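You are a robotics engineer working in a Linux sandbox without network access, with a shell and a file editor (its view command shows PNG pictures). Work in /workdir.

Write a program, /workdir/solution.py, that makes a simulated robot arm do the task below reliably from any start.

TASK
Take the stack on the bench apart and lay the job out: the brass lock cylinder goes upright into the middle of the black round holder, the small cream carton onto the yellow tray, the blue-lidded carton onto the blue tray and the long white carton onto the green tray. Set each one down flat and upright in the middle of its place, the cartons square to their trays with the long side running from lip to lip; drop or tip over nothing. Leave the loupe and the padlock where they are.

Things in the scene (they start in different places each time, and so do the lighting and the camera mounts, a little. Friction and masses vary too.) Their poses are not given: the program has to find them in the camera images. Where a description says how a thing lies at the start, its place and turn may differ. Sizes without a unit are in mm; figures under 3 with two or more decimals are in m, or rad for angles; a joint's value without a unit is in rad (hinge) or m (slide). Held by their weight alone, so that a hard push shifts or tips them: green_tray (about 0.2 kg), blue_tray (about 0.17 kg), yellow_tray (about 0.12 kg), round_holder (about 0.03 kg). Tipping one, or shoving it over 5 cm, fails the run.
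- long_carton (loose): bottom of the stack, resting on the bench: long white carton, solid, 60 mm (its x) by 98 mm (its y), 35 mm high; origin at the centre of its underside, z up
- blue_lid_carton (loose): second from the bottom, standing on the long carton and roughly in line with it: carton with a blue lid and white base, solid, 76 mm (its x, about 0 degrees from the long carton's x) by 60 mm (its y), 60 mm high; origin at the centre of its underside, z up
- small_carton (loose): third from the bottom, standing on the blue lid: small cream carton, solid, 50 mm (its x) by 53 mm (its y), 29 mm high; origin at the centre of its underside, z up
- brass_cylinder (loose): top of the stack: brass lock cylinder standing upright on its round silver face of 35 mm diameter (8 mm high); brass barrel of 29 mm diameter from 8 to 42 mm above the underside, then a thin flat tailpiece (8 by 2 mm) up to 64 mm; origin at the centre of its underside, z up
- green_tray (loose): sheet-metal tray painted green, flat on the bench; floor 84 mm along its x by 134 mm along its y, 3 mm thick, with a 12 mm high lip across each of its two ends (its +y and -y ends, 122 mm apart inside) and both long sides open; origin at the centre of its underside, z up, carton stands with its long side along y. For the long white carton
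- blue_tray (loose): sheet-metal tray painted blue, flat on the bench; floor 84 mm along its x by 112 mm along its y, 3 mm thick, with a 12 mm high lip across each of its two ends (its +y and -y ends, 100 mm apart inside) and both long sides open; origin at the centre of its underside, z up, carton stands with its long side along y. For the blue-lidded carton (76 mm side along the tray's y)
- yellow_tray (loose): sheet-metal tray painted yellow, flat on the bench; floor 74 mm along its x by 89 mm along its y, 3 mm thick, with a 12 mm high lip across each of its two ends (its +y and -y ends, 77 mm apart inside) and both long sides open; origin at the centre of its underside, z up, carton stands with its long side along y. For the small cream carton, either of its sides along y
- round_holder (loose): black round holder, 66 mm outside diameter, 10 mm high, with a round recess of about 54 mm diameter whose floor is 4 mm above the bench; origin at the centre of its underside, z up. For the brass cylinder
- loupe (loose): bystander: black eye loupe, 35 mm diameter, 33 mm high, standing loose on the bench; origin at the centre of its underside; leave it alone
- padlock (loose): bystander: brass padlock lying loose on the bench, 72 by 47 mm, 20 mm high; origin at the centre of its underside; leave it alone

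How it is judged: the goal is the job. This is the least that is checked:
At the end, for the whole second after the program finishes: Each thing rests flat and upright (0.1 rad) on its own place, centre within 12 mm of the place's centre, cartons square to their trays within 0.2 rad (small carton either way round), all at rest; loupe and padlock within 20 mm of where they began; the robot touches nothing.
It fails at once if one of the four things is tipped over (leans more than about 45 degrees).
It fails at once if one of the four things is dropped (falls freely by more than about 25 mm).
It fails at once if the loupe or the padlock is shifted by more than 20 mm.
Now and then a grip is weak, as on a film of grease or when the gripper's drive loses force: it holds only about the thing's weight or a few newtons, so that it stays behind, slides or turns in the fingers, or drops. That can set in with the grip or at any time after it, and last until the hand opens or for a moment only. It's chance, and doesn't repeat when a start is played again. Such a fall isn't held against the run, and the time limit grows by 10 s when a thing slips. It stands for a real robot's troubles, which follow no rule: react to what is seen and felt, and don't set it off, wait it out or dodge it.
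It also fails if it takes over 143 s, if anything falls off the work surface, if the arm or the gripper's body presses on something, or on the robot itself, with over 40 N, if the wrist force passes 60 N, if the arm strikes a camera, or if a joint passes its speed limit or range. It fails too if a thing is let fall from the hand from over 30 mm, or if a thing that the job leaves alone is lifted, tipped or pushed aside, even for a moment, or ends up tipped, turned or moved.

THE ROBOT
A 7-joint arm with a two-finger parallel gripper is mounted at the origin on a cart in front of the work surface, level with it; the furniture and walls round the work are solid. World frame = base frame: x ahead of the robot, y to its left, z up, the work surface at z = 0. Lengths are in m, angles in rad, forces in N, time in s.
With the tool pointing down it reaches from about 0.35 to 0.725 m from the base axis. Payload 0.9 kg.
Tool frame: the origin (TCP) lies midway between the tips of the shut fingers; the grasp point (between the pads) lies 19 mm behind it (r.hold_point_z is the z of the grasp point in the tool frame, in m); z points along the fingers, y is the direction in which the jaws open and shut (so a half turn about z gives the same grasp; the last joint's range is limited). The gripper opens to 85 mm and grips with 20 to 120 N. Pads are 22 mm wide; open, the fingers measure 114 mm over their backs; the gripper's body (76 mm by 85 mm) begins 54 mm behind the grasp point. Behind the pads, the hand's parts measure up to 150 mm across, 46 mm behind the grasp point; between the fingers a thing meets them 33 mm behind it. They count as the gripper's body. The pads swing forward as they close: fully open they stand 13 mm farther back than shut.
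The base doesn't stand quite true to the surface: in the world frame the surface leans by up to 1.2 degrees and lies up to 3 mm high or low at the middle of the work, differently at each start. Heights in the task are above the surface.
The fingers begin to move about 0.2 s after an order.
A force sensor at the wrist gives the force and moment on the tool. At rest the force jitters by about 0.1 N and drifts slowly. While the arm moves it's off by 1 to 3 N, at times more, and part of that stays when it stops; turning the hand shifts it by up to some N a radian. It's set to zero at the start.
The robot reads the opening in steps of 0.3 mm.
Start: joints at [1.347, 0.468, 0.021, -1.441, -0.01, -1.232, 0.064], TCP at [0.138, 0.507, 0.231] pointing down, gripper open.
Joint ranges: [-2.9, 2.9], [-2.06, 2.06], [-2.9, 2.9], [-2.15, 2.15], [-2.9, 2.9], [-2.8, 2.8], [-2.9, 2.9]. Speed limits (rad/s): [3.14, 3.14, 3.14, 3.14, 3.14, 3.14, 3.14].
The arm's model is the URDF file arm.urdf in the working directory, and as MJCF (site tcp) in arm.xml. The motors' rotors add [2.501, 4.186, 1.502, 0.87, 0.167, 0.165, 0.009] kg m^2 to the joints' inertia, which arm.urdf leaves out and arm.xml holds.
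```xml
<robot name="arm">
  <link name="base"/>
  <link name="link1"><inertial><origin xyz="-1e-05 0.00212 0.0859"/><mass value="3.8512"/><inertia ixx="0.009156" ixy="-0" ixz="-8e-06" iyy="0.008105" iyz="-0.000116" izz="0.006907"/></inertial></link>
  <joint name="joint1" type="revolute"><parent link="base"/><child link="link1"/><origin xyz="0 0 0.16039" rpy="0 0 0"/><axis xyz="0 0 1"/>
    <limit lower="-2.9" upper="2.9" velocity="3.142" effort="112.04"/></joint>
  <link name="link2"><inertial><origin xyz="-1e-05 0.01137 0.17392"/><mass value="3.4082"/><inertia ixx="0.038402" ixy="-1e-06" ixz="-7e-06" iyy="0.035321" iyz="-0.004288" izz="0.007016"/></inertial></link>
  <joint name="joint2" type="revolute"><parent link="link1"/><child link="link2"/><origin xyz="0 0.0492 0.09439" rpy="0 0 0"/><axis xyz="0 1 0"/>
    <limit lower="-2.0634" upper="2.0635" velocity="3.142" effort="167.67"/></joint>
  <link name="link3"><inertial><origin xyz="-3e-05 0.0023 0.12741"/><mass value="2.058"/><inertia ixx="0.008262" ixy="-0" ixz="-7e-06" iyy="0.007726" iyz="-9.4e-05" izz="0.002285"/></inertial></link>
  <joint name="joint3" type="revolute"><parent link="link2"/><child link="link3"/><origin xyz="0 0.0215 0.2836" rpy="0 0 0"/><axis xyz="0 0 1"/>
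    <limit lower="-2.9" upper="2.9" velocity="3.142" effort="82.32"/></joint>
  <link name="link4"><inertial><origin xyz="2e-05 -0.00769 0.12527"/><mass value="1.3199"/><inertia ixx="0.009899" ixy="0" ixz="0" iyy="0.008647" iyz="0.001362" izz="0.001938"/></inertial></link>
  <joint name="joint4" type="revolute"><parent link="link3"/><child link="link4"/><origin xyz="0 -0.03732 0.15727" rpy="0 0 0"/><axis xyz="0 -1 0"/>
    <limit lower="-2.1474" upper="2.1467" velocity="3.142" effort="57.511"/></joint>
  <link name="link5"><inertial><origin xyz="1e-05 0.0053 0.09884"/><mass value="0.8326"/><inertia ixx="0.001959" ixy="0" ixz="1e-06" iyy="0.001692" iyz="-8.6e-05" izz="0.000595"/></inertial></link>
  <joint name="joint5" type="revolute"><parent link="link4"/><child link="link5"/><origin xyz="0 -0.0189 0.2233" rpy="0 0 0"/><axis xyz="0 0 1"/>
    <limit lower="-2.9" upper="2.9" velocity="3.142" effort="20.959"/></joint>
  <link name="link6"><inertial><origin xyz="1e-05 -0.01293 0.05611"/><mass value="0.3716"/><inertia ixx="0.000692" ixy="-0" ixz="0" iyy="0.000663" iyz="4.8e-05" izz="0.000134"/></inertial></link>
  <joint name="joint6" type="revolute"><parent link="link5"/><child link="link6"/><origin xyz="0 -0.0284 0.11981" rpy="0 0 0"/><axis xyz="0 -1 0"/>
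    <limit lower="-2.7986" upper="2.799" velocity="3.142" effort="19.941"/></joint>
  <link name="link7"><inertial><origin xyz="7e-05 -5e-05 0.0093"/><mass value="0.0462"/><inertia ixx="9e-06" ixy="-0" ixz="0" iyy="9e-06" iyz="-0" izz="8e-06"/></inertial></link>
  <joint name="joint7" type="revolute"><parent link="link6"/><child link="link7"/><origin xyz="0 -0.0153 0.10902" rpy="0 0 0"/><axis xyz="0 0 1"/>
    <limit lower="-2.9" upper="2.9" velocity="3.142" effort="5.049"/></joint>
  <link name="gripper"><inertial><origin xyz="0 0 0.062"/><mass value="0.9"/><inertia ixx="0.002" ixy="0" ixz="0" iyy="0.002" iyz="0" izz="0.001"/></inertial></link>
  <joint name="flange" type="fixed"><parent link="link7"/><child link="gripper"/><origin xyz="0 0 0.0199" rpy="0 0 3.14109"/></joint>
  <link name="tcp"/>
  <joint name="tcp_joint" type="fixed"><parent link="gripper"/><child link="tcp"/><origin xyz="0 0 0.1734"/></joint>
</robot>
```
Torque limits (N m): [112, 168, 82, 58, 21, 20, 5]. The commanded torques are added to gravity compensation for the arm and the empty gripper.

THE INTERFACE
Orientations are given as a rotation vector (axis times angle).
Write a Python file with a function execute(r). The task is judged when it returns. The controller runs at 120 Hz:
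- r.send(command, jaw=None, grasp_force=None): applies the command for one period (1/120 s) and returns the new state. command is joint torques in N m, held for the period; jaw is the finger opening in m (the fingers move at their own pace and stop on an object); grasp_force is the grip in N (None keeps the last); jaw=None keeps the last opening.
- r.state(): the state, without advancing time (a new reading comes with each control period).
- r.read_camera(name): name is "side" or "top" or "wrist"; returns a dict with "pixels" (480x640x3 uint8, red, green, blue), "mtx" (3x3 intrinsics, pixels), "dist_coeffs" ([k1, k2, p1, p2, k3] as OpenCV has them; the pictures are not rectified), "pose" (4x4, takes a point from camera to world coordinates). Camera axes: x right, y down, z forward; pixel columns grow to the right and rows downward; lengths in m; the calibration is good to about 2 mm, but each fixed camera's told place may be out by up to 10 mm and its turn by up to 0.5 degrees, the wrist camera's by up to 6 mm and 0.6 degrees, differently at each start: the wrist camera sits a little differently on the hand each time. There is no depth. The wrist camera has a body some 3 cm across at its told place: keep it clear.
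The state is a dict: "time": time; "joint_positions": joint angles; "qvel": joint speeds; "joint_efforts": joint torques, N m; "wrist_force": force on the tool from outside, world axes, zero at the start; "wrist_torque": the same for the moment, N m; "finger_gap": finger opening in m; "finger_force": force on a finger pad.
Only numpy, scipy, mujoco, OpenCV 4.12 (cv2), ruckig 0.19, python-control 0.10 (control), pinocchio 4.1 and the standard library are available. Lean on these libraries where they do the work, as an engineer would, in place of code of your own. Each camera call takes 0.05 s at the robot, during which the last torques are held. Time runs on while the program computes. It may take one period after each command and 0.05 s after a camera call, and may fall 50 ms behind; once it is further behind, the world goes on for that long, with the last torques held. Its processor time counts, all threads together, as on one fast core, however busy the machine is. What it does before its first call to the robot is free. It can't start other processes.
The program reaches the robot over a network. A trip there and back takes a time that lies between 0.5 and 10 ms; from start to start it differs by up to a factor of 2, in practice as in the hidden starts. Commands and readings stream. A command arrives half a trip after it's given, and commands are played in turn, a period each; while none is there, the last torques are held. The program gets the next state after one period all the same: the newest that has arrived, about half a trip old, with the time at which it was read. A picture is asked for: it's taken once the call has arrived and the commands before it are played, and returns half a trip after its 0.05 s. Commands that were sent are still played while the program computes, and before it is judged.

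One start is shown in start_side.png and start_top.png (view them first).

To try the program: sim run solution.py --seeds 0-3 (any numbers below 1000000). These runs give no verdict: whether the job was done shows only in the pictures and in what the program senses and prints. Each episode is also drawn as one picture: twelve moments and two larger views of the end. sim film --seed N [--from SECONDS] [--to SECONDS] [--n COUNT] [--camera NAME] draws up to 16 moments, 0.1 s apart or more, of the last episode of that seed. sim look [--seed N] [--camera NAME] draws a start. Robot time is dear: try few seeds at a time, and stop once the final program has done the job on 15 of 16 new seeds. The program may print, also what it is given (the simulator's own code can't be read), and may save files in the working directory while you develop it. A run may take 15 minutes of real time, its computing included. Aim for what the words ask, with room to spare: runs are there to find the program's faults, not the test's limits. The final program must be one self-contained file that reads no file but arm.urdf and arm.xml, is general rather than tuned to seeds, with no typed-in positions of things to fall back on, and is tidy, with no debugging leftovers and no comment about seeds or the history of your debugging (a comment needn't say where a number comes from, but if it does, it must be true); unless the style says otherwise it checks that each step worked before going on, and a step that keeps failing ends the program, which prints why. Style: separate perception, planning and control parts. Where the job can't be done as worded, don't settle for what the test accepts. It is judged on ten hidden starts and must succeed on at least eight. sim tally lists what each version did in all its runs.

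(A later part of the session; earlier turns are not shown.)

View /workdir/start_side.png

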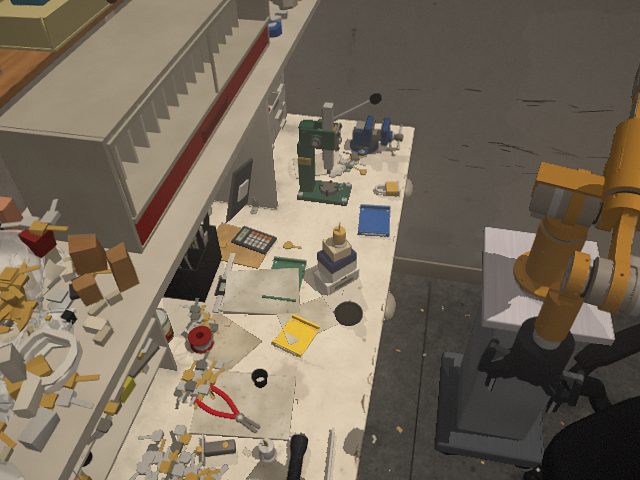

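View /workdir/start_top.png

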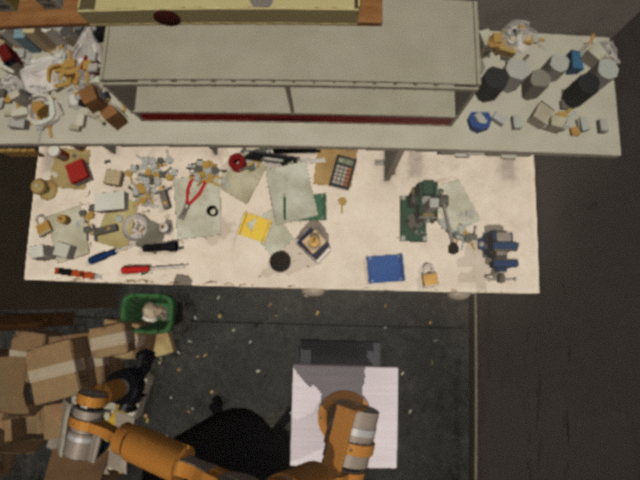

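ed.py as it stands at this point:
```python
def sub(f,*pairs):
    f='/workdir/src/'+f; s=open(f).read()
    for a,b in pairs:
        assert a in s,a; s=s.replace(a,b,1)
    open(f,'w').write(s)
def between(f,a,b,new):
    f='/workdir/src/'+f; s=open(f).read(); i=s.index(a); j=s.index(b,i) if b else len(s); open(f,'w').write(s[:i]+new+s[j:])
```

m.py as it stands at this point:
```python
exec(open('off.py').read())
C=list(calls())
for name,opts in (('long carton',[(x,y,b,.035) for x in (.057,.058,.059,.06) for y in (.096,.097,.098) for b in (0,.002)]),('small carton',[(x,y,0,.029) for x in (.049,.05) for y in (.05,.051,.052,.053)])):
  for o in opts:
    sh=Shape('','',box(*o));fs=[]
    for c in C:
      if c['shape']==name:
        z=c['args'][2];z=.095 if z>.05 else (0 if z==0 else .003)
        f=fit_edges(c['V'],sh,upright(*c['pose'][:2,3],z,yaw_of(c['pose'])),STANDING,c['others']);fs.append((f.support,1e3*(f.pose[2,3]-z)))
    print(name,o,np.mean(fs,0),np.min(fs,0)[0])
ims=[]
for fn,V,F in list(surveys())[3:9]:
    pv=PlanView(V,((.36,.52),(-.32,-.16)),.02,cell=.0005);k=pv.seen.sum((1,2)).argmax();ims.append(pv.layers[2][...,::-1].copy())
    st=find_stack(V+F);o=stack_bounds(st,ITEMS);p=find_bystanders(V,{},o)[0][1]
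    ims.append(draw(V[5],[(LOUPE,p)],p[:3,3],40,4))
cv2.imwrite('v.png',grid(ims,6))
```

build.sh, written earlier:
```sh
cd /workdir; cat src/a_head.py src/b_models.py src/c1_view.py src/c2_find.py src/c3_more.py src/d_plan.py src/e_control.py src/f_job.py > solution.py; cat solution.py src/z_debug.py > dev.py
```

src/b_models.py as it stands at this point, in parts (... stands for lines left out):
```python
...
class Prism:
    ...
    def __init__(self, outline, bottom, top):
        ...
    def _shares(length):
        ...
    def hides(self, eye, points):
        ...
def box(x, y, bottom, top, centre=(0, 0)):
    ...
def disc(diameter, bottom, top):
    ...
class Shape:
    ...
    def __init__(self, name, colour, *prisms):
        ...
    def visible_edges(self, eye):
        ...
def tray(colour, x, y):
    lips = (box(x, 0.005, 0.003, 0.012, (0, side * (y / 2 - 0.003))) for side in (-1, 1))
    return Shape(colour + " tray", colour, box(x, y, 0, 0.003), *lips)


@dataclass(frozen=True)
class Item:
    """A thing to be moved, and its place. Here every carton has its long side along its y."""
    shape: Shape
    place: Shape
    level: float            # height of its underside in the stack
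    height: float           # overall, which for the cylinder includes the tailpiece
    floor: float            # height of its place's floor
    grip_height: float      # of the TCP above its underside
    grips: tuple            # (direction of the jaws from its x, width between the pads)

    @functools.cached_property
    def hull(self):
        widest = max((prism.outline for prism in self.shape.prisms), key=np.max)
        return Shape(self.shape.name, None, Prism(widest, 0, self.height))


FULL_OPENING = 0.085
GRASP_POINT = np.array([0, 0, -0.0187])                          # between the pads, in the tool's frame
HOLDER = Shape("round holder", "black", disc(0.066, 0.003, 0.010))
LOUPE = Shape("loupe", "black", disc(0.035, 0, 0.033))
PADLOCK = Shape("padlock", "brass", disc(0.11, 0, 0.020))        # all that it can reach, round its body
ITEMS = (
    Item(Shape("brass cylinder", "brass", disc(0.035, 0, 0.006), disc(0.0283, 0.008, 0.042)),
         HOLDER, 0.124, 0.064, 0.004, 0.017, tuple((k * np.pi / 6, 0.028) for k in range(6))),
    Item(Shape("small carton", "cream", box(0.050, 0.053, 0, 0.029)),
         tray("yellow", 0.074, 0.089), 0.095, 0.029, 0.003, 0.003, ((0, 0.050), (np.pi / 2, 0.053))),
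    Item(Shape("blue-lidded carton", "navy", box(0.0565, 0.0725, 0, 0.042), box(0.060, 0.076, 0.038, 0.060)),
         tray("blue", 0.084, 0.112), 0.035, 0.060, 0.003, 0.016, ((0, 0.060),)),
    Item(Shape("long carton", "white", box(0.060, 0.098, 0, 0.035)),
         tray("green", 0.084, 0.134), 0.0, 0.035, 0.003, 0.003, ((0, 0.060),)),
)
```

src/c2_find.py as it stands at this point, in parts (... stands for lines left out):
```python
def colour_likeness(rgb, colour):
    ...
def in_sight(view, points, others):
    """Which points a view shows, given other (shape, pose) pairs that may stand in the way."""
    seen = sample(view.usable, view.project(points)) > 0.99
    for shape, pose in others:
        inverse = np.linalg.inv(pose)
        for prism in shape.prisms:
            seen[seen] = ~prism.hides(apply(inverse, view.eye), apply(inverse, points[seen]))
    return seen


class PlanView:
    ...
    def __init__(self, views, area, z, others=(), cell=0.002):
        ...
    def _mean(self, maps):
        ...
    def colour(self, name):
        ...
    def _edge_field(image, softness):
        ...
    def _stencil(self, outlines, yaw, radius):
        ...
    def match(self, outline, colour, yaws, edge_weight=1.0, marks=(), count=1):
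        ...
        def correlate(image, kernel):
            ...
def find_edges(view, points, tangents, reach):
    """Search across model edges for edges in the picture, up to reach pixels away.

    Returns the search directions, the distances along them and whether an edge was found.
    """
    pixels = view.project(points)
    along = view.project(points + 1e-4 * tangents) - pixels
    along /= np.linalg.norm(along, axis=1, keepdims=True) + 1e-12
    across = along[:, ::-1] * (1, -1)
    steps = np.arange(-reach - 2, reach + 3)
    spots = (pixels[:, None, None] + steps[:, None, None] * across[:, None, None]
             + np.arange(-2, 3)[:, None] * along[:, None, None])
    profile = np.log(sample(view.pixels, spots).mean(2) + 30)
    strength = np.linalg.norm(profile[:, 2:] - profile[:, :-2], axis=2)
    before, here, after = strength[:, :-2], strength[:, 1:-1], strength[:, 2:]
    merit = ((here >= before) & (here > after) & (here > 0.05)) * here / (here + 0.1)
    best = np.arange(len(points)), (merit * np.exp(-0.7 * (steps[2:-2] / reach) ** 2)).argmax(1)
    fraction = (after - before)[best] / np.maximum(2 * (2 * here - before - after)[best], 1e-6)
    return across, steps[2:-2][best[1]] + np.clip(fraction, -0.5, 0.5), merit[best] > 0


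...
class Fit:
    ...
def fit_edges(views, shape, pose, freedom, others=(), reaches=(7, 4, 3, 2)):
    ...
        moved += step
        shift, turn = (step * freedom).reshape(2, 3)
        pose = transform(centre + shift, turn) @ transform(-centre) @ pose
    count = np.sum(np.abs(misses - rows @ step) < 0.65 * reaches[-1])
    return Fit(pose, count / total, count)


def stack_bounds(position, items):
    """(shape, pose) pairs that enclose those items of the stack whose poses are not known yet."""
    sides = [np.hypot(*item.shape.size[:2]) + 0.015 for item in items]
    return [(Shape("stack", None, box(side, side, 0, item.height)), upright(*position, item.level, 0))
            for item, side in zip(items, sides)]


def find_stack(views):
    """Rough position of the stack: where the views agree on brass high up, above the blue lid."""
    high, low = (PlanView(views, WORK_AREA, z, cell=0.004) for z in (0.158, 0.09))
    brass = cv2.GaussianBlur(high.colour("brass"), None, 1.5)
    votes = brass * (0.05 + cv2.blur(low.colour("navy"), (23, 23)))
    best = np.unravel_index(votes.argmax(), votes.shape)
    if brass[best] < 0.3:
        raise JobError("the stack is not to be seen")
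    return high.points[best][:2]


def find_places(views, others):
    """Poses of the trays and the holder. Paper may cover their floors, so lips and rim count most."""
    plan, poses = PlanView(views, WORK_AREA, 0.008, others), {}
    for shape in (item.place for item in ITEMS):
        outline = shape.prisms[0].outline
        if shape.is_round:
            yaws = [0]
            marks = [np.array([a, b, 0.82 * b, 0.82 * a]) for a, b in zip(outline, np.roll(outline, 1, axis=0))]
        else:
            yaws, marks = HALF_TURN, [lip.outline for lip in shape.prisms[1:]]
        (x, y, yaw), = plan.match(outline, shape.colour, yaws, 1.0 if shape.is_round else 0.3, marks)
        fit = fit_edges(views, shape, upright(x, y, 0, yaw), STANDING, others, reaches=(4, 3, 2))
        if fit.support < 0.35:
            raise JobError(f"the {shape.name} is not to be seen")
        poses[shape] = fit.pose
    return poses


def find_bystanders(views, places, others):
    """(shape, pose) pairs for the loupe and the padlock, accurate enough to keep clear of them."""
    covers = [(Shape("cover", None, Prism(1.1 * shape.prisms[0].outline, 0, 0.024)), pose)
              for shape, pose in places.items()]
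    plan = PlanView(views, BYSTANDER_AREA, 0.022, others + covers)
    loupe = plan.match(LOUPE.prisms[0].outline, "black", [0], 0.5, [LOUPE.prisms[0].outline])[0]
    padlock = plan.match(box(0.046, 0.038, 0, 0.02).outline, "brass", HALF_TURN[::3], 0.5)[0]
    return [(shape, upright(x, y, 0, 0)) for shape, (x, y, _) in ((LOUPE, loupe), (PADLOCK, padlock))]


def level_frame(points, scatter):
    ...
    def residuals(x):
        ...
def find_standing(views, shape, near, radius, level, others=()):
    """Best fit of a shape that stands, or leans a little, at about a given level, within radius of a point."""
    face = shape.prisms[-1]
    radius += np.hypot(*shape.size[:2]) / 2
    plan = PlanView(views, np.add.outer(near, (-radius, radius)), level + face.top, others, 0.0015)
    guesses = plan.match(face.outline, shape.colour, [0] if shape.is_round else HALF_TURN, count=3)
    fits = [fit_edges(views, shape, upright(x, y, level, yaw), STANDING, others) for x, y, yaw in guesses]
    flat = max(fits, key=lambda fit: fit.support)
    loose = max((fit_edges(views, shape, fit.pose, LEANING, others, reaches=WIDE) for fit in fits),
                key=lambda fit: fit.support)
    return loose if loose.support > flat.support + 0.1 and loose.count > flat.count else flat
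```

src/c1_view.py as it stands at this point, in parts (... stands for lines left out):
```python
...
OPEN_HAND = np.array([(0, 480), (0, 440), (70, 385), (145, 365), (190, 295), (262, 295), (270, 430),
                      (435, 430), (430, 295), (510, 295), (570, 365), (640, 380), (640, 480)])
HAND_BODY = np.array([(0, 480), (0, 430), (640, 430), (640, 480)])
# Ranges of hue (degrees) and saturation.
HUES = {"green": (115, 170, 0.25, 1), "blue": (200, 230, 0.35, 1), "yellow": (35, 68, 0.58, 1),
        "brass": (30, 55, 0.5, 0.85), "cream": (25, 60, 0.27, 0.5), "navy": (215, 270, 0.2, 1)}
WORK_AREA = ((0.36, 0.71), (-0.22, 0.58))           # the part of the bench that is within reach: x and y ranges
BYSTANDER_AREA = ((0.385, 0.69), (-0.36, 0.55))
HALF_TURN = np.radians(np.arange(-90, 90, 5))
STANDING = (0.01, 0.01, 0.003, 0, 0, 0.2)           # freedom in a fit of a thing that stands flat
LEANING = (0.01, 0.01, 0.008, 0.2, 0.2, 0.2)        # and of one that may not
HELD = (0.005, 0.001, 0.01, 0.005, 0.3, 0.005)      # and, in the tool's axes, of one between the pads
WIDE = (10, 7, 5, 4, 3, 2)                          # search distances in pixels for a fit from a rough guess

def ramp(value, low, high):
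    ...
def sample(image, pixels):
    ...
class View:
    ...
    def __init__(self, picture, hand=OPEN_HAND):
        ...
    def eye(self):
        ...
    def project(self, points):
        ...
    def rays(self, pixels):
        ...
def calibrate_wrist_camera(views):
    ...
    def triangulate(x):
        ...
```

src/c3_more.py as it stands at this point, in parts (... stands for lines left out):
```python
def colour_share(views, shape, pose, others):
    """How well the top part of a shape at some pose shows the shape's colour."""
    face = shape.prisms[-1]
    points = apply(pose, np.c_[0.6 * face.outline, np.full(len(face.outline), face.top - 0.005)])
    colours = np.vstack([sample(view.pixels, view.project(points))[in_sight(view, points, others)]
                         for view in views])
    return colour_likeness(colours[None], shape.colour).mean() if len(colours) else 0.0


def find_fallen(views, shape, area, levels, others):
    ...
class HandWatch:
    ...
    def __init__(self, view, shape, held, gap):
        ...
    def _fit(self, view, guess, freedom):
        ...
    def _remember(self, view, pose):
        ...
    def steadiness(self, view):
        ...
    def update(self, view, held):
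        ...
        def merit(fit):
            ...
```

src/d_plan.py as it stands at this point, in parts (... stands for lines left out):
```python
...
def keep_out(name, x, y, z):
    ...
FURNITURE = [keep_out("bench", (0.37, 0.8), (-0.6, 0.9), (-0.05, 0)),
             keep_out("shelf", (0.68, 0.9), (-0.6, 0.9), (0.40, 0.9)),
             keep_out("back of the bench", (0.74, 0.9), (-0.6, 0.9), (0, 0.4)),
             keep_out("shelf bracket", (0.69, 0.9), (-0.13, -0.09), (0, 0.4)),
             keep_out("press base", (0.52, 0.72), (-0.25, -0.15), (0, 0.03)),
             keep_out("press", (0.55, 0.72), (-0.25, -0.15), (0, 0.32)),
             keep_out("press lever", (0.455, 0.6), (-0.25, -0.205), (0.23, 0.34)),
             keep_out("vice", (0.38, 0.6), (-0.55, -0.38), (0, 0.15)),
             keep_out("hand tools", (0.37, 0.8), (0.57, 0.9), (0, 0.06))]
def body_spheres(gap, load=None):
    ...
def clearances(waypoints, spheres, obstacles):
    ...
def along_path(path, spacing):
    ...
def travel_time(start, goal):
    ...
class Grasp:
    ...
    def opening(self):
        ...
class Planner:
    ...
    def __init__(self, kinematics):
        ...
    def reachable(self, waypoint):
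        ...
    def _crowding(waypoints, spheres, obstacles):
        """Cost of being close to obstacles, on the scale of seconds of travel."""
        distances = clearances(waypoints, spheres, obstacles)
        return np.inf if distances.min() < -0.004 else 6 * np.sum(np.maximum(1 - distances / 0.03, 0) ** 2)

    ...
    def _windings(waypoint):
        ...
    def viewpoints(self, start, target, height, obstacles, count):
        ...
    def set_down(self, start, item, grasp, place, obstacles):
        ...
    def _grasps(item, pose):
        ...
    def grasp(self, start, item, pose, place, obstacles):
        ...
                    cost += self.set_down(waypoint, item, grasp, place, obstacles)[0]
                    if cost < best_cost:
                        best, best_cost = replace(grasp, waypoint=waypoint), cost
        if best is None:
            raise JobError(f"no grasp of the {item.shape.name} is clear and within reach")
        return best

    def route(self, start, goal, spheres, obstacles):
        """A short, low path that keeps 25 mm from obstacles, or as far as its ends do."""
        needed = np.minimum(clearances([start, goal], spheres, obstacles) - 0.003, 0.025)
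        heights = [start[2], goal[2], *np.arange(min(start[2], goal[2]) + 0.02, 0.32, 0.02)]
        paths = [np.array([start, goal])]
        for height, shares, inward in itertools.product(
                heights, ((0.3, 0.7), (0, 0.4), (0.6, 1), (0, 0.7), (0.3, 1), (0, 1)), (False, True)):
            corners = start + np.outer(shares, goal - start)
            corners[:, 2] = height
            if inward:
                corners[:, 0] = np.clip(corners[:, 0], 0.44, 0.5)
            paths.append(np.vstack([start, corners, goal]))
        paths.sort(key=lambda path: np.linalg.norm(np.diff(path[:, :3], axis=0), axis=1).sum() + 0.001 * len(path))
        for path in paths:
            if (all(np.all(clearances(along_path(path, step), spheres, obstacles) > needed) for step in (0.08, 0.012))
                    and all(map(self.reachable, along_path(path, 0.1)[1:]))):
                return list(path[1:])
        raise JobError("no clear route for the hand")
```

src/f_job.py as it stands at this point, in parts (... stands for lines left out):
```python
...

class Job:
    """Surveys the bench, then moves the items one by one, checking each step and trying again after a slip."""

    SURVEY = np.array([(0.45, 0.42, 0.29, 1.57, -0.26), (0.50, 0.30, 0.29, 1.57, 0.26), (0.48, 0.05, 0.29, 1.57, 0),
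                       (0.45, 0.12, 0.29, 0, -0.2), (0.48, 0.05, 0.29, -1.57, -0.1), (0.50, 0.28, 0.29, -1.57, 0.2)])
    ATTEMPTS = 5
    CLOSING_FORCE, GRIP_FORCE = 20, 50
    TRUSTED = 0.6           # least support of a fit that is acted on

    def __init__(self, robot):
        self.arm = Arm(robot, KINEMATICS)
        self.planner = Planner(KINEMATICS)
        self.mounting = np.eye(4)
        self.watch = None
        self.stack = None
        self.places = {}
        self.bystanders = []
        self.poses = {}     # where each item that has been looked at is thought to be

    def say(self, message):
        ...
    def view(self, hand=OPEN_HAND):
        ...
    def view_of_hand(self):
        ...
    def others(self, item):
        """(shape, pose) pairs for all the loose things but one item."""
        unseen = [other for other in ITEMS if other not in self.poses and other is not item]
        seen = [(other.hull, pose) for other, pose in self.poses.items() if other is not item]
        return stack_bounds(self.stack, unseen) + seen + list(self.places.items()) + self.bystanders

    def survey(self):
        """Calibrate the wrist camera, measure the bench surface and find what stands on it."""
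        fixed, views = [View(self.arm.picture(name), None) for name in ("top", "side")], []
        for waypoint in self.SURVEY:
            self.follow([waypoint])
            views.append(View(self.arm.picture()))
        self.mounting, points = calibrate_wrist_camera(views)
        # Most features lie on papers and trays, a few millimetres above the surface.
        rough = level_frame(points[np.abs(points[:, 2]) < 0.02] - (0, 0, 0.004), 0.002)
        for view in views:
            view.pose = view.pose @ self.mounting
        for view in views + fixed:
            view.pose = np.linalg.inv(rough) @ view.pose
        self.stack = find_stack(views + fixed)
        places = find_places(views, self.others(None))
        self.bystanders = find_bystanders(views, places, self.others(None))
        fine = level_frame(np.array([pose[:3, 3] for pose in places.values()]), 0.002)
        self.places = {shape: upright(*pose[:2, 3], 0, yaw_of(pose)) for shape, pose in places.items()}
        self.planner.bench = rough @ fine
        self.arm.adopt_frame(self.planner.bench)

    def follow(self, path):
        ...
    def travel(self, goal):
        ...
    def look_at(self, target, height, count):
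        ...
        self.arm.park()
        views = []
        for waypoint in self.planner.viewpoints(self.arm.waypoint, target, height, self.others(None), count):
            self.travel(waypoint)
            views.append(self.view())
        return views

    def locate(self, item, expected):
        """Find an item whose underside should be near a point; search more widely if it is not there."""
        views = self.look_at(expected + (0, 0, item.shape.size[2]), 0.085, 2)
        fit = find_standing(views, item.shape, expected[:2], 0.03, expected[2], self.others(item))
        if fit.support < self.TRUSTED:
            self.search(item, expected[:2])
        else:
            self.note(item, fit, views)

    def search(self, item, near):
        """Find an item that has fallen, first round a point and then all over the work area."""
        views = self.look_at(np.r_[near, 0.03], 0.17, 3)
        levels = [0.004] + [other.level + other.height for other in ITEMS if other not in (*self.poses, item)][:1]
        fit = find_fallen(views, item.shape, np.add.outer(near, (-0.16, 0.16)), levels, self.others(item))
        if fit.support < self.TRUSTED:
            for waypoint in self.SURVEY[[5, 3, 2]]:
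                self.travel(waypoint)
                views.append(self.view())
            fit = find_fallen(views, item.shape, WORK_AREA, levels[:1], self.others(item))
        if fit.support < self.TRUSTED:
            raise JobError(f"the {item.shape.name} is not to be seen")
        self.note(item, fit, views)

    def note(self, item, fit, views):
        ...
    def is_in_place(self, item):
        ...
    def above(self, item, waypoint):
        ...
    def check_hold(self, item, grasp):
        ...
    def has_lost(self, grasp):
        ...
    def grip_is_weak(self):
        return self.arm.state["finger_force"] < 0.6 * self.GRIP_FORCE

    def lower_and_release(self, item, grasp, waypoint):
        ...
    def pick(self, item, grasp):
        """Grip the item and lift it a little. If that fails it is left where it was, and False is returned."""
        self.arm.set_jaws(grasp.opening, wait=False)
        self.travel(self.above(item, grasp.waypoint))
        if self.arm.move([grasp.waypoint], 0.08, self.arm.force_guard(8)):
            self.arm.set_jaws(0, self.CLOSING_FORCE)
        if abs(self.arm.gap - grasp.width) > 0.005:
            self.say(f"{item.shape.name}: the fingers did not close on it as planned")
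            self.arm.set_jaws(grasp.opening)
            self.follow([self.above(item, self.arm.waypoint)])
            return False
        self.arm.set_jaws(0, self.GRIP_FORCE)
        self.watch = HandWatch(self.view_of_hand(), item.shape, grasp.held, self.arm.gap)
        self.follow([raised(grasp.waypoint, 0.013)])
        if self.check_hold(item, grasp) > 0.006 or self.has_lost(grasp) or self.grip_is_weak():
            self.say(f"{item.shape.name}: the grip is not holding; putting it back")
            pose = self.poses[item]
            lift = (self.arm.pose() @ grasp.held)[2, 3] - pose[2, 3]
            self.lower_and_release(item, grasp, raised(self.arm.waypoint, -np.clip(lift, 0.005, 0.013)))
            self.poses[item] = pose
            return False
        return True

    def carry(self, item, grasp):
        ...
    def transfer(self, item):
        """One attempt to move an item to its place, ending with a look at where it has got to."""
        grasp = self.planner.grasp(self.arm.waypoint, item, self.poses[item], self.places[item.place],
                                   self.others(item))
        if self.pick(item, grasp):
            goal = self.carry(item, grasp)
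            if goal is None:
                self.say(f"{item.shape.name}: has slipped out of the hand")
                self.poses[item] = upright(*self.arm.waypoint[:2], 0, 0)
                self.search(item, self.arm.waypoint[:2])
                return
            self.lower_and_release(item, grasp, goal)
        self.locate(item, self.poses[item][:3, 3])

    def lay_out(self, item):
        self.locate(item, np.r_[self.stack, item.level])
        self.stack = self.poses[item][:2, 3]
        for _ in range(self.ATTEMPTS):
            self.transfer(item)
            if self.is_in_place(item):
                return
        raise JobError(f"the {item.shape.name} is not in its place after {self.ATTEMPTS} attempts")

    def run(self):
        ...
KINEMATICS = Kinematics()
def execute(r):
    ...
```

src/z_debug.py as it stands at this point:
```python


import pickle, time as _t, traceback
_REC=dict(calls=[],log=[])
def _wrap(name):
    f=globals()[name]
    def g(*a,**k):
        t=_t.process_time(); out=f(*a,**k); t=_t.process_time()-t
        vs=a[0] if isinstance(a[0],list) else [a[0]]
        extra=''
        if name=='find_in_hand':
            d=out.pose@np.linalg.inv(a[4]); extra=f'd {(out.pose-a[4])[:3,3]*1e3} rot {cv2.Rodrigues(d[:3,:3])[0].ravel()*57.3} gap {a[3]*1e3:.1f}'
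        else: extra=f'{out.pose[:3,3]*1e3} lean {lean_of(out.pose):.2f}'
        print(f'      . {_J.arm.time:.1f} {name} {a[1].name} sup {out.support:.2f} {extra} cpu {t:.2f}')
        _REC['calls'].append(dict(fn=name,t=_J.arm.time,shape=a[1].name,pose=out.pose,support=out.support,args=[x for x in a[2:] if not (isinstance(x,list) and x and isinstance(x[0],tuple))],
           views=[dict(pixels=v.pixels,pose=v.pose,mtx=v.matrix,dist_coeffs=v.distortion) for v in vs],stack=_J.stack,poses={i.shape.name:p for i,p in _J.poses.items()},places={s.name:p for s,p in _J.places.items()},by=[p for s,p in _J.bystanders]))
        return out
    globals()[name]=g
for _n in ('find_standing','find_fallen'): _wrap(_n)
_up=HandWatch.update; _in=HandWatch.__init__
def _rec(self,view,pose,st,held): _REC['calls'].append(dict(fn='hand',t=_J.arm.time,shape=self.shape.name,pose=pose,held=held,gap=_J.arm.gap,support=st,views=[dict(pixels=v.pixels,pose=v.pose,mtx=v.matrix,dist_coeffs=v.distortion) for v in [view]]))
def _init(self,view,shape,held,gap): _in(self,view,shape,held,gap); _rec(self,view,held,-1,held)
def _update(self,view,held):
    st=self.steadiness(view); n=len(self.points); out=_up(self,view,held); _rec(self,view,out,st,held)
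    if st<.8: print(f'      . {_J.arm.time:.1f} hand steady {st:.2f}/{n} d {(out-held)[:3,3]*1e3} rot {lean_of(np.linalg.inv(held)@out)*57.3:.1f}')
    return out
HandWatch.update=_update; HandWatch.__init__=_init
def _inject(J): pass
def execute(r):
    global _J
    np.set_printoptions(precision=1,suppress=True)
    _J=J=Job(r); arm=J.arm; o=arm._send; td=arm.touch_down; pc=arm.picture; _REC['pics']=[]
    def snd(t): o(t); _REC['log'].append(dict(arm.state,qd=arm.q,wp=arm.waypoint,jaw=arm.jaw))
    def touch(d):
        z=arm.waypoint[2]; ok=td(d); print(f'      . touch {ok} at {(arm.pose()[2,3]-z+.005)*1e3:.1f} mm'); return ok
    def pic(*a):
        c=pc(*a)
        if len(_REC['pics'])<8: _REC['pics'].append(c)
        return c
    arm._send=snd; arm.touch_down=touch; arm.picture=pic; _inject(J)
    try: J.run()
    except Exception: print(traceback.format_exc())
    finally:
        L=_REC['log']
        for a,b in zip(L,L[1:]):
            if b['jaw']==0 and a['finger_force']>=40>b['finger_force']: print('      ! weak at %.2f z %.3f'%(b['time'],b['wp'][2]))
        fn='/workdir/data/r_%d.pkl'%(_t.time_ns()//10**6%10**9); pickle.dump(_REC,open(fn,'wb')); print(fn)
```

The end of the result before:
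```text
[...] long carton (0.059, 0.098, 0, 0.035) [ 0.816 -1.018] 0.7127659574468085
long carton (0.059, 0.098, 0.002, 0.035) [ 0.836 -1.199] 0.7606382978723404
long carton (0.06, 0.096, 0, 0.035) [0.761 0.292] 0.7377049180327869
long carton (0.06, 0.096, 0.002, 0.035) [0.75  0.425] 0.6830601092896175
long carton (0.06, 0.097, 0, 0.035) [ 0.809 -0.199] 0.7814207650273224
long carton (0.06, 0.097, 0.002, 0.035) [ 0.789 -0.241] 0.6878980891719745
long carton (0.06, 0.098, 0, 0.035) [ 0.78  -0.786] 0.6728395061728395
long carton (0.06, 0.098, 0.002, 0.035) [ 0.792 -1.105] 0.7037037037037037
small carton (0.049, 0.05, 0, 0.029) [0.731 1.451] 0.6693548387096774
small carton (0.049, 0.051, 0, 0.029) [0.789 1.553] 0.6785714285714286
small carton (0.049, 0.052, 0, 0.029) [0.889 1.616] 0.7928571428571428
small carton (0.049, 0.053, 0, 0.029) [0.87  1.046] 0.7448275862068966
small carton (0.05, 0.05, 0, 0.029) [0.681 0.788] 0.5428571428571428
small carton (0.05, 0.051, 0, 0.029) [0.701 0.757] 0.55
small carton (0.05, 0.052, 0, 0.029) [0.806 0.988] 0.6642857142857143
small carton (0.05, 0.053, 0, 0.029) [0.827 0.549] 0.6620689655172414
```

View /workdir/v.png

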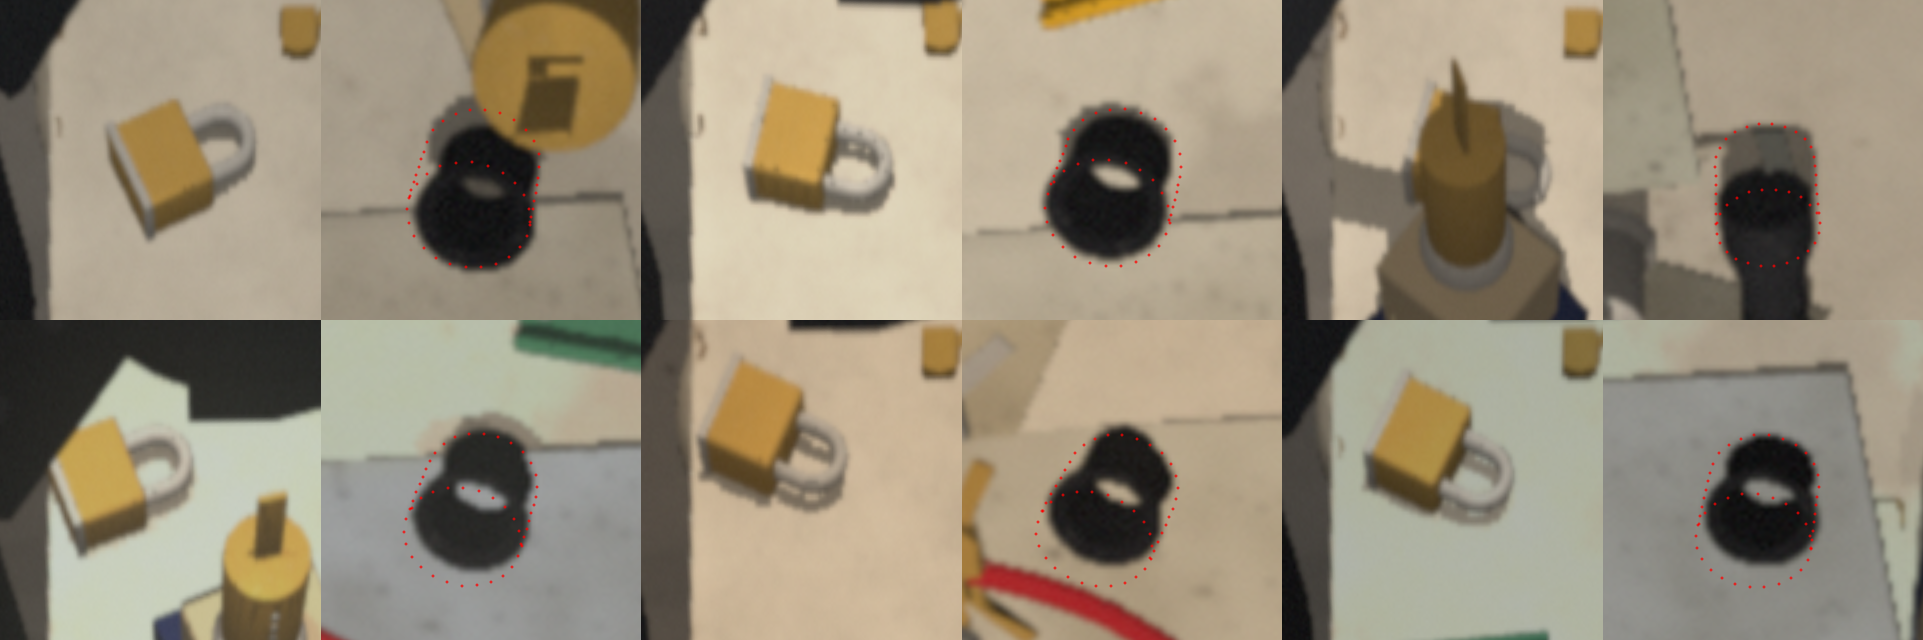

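```bash
cd /workdir; python - <<'E'
from ed import *
sub('b_models.py',('box(0.050, 0.053, 0, 0.029)','box(0.049, 0.0523, 0, 0.029)'),('box(0.060, 0.098, 0, 0.035)','box(0.0575, 0.097, 0, 0.035)'),
('HOLDER = Shape',"# The shapes are what the cameras see, a little under the overall sizes.\nHOLDER = Shape"))
sub('c2_find.py',('''def find_places(''','''def rim_of(outline, inner):
    """The pieces of a ring between a round outline and a copy of it scaled by inner."""
    return [np.array([a, b, inner * b, inner * a]) for a, b in zip(outline, np.roll(outline, 1, axis=0))]


def find_places('''),
('''            yaws = [0]
            marks = [np.array([a, b, 0.82 * b, 0.82 * a]) for a, b in zip(outline, np.roll(outline, 1, axis=0))]
''','''            yaws, marks = [0], rim_of(outline, 0.82)
'''),('def find_bystanders(views, places, others):','def find_bystanders(views, overhead, places, others):'),
('0, 0.024)), pose)','0, 0.034)), pose)'),
('''    plan = PlanView(views, BYSTANDER_AREA, 0.022, others + covers)
    loupe = plan.match(LOUPE.prisms[0].outline, "black", [0], 0.5, [LOUPE.prisms[0].outline])[0]
    padlock = plan.match(box(0.046, 0.038, 0, 0.02).outline, "brass", HALF_TURN[::3], 0.5)[0]
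''','''    ring, body = 0.95 * LOUPE.prisms[0].outline, box(0.045, 0.035, 0, 0.02).outline
    loupe, = PlanView(views, WORK_AREA, 0.032, others + covers).match(ring, "black", [0], 1.0, rim_of(ring, 0.7))
    padlock, = PlanView(views + [overhead], PADLOCK_AREA, 0.02, others + covers, 0.003).match(
        body, "brass", HALF_TURN[::3], 0.2)
'''),
('''    fits = [fit_edges(views, shape, upright(x, y, level, yaw), STANDING''','''    guesses.append(np.add(guesses[0], (0, 0, np.pi / 2)))
    fits = [fit_edges(views, shape, upright(x, y, level, yaw), STANDING'''),
('''    loose = max(''','''    if flat.support > 0.72:
        return flat
    loose = max('''),('flat.support + 0.1 and','flat.support + 0.15 and'))
between('c2_find.py','def stack_bounds','def find_stack','''def stack_bounds(position):
    """(shape, pose) pairs that enclose the stack, however its items are turned."""
    return [(Shape("stack", None, disc(np.hypot(*item.shape.size[:2]) + 0.015, 0, item.height)),
             upright(*position, item.level, 0)) for item in ITEMS]


''')
sub('c2_find.py',('''        inverse = np.linalg.inv(pose)
        for prism in shape.prisms:
            seen[seen] = ~prism.hides(apply(inverse, view.eye), apply(inverse, points[seen]))
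''','''        inverse, extent = np.linalg.inv(pose), view.project(apply(pose, shape.points))
        near = seen & np.all((pixels > extent.min(0) - 10) & (pixels < extent.max(0) + 10), axis=-1)
        for prism in shape.prisms if near.any() else ():
            seen[near] &= ~prism.hides(apply(inverse, view.eye), apply(inverse, points[near]))
'''),('''    seen = sample(view.usable, view.project(points)) > 0.99''','''    pixels = view.project(points)
    seen = sample(view.usable, pixels) > 0.99'''))
sub('c1_view.py',('BYSTANDER_AREA = ((0.385, 0.69), (-0.36, 0.55))','PADLOCK_AREA = ((0.36, 0.69), (-0.34, 0.56))'))
sub('c3_more.py',('def colour_share','''def find_stacked(views, position):
    """Rough poses of the stacked items. The bottom one is mostly hidden and lies across the one above it."""
    poses = {}
    for item in ITEMS[:-1]:
        above = [(other.hull, pose) for other, pose in poses.items()]
        pose = find_standing(views, item.shape, position, 0.015, item.level, above).pose
        poses[item] = upright(*pose[:2, 3], item.level, yaw_of(pose))
    poses[ITEMS[-1]] = poses[ITEMS[-2]] @ upright(0, 0, -ITEMS[-2].level, np.pi / 2)
    return poses


def colour_share'''))
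sub('d_plan.py',('distances.min() < -0.004','distances.min() < -0.008'))
between('d_plan.py','    def route',None,'''    def route(self, start, goal, spheres, obstacles):
        """A short, low path that keeps 25 mm from obstacles if it can, or as far as its ends do."""
        heights = [start[2], goal[2], *np.arange(min(start[2], goal[2]) + 0.02, 0.32, 0.02)]
        paths = [np.array([start, goal])]
        for height, shares, detour in itertools.product(
                heights, ((0.3, 0.7), (0, 0.4), (0.6, 1), (0, 0.7), (0.3, 1), (0, 1)), (False, True)):
            corners = start + np.outer(shares, goal - start)
            corners[:, 2] = height
            if detour:                          # by the middle of the bench, away from the furniture
                corners[:, :2] = np.clip(corners[:, :2], (0.44, -0.01), (0.5, 0.4))
            paths.append(np.vstack([start, corners, goal]))
        paths.sort(key=lambda path: np.linalg.norm(np.diff(path[:, :3], axis=0), axis=1).sum() + 0.001 * len(path))
        at_ends = clearances([start, goal], spheres, obstacles)
        for margin, slack in ((0.025, 0.003), (0.01, 0.006)):
            needed = np.minimum(at_ends - slack, margin)
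            for path in paths:
                checks = (np.all(clearances(along_path(path, step), spheres, obstacles) > needed)
                          for step in (0.08, 0.012))
                if all(checks) and all(map(self.reachable, along_path(path, 0.1)[1:])):
                    return list(path[1:])
        raise JobError("no clear route for the hand")


''')
sub('f_job.py',('        self.stack = None\n',''),('where each item that has been looked at is thought to be','where each item is thought to be'),
('''        unseen = [other for other in ITEMS if other not in self.poses and other is not item]
        seen = [''','        items = ['),('stack_bounds(self.stack, unseen) + seen','items'),
('''        self.stack = find_stack(views + fixed)
        places = find_places(views, self.others(None))
        self.bystanders = find_bystanders(views, places, self.others(None))
''','''        stack = find_stack(views + fixed)
        places = find_places(views, stack_bounds(stack))
        self.bystanders = find_bystanders(views, fixed[0], places, stack_bounds(stack))
        self.poses = find_stacked(views, stack)
'''),
('''[other.level + other.height for other in ITEMS if other not in (*self.poses, item)][:1]''','[item.level] * (item.level > 0)'),
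('''        self.locate(item, np.r_[self.stack, item.level])
        self.stack = self.poses[item][:2, 3]
''','''        self.locate(item)
'''),('        self.locate(item, self.poses[item][:3, 3])','        self.locate(item)'),
('''    def locate(self, item, expected):
        """Find an item whose underside should be near a point; search more widely if it is not there."""
''','''    def locate(self, item):
        """Look closely at where an item is thought to be; search more widely if it is not there."""
        expected = self.poses[item][:3, 3]
'''),('CLOSING_FORCE, GRIP_FORCE = 20, 50','GRIP_FORCE = 45'),('        self.arm.set_jaws(0, self.GRIP_FORCE)\n',''),('self.CLOSING_FORCE','self.GRIP_FORCE'))
sub('z_debug.py',('stack=_J.stack,',''),('>=40>','>=35>'))
E
sh build.sh; cat > m.py <<'E'
exec(open('off.py').read())
ims=[]
for fn,V,F in surveys():
    t=time.process_time();st=find_stack(V+F);o=stack_bounds(st);pl=find_places(V,o);by=find_bystanders(V,F[0],pl,o);ps=find_stacked(V,st)
    print(fn,by[0][1][:2,3],by[1][1][:2,3],[np.round((p[:2,3]-st)*1e3).tolist()+[round(yaw_of(p)*57.3)] for p in ps.values()],'%.1f'%(time.process_time()-t))
    ims.append(draw(F[0],by+list(pl.items())+[(i.shape,p) for i,p in ps.items()],sc=2)[300:620,340:980])
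cv2.imwrite('v.png',grid(ims[-18:],3))
for c in calls():
    f=find_standing(c['V'],IT[c['shape']].shape,*c['args'][:3],c['others']);print(c['f'],c['shape'],'%.2f %.2f %.2f'%(c['support'],f.support,lean_of(f.pose)),f.pose[:3,3]*1e3)
E
OMP_NUM_THREADS=1 python m.py
```

View /workdir/v.png

```text
data/r_215134633.pkl [0.58  0.388] [ 0.444 -0.241] [[-1.0, -1.0, -2], [-2.0, -2.0, -72], [3.0, -7.0, 14], [3.0, -7.0, 104]] 2.4
data/r_215134805.pkl [0.654 0.42 ] [ 0.411 -0.259] [[3.0, -3.0, -2], [2.0, 1.0, 14], [1.0, 3.0, -87], [1.0, 3.0, 3]] 2.4
data/r_215387220.pkl [0.654 0.42 ] [ 0.411 -0.259] [[3.0, -3.0, -2], [2.0, 1.0, 14], [1.0, 3.0, -87], [1.0, 3.0, 3]] 2.4
data/r_215406980.pkl [0.58  0.388] [ 0.444 -0.241] [[-1.0, -1.0, -2], [-2.0, -2.0, -72], [3.0, -7.0, 14], [3.0, -7.0, 104]] 2.3
data/r_216150749.pkl [0.602 0.38 ] [ 0.438 -0.253] [[-2.0, -0.0, 0], [-3.0, 5.0, 29], [-2.0, 2.0, -66], [-2.0, 2.0, 24]] 2.5
data/r_216167192.pkl [0.592 0.406] [ 0.453 -0.25 ] [[-6.0, -11.0, 0], [-6.0, -6.0, -51], [-5.0, -6.0, 47], [-5.0, -6.0, 137]] 2.3
data/r_216203226.pkl [0.612 0.41 ] [ 0.405 -0.238] [[4.0, -1.0, 1], [7.0, -4.0, 68], [3.0, -10.0, -23], [3.0, -10.0, 67]] 2.4
data/r_216211341.pkl [0.654 0.42 ] [ 0.411 -0.259] [[3.0, -3.0, -2], [2.0, 1.0, 14], [1.0, 3.0, -87], [1.0, 3.0, 3]] 2.5
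data/s_1799214464889973680.pkl [0.566 0.434] [ 0.432 -0.265] [[-1.0, -1.0, 0], [0.0, -1.0, 78], [-3.0, -4.0, -10], [-3.0, -4.0, 80]] 2.4
data/s_1799214464990748762.pkl [0.644 0.36 ] [ 0.405 -0.247] [[-1.0, -2.0, -1], [1.0, -7.0, 6], [-3.0, -4.0, -72], [-3.0, -4.0, 18]] 2.4
data/s_1799214465657563759.pkl [0.612 0.41 ] [ 0.405 -0.238] [[4.0, -1.0, 1], [7.0, -4.0, 68], [3.0, -10.0, -23], [3.0, -10.0, 67]] 2.4
data/s_1799214465729756621.pkl [0.476 0.436] [ 0.441 -0.295] [[0.0, -1.0, 1], [-1.0, 2.0, 47], [0.0, -2.0, -43], [0.0, -2.0, 47]] 2.6
data/s_1799214477490521943.pkl [0.622 0.394] [ 0.411 -0.262] [[-3.0, -3.0, -1], [-6.0, -4.0, 41], [-5.0, -1.0, -38], [-5.0, -1.0, 52]] 2.4
data/s_1799214477696379420.pkl [0.62  0.404] [ 0.405 -0.25 ] [[3.0, 5.0, -1], [-2.0, 4.0, -40], [-2.0, 6.0, 47], [-2.0, 6.0, 137]] 2.4
215134633 brass cylinder 0.94 0.94 0.00 [543.138 283.827 124.672]
215134805 brass cylinder 0.96 0.96 0.00 [498.941 201.228 125.169]
215387220 brass cylinder 0.96 0.96 0.00 [498.941 201.234 125.154]
215387220 brass cylinder 0.91 0.94 0.00 [499.031 201.29  125.305]
215387220 brass cylinder 0.94 0.96 0.00 [498.845 201.096 125.194]
215387220 brass cylinder 0.90 0.95 0.00 [498.937 201.028 125.398]
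215387220 brass cylinder 0.96 0.94 0.00 [498.714 200.811 125.329]
215387220 brass cylinder 0.44 0.73 0.15 [613.833 277.247  11.111]
215406980 brass cylinder 0.95 0.94 0.00 [543.141 283.822 124.583]
215406980 brass cylinder 0.90 0.91 0.00 [502.357 419.154   6.967]
215406980 small carton 0.91 0.94 0.00 [542.457 281.914  97.11 ]
215406980 small carton 0.88 0.93 0.00 [542.064 281.729  96.857]
215406980 small carton 0.78 0.86 0.00 [450.957 -99.847   4.95 ]
215406980 blue-lidded carton 0.81 0.88 0.00 [547.04  277.126  33.698]
215406980 blue-lidded carton 0.75 0.93 0.00 [466.025  45.531   3.711]
215406980 long carton 0.82 0.96 0.00 [546.844 275.126  -0.452]
215406980 long carton 0.72 0.90 0.00 [604.977 106.151   3.954]
216150749 brass cylinder 0.91 0.92 0.00 [505.581  40.162 123.716]
216167192 brass cylinder 0.90 0.90 0.00 [ 457.707 -111.257  125.271]
216167192 brass cylinder 0.86 0.86 0.00 [495.775  17.061   5.362]
216203226 brass cylinder 0.92 0.92 0.00 [483.443 -85.435 124.046]
216203226 brass cylinder 0.93 0.93 0.00 [476.281 438.557   4.887]
216203226 small carton 0.68 0.77 0.00 [486.746 -88.158  95.524]
216203226 small carton 0.86 0.96 0.00 [447.411 162.827   4.869]
216203226 blue-lidded carton 0.72 0.79 0.00 [482.946 -93.283  34.574]
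216203226 blue-lidded carton 0.86 0.86 0.00 [610.518  73.897   1.454]
216203226 long carton 0.87 0.95 0.00 [485.973 -94.931  -0.971]
216203226 long carton 0.79 0.97 0.00 [544.683 305.919   2.294]
216211341 brass cylinder 0.87 0.87 0.00 [498.704 201.37  124.508]
216211341 brass cylinder 0.88 0.88 0.00 [498.739 201.327 124.737]
216211341 brass cylinder 0.91 0.91 0.00 [616.149 294.132   4.782]
216211341 small carton 0.83 0.87 0.00 [497.64  205.225  96.148]
216211341 small carton 0.81 0.92 0.00 [432.168 -81.827   4.656]
216211341 blue-lidded carton 0.72 0.72 0.00 [496.286 206.81   35.293]
216211341 blue-lidded carton 0.83 0.83 0.00 [539.028 414.436   3.227]
216211341 long carton 0.76 0.93 0.00 [492.198 205.937  -0.313]
216211341 long carton 0.78 0.99 0.00 [516.955  71.863   3.534]
```

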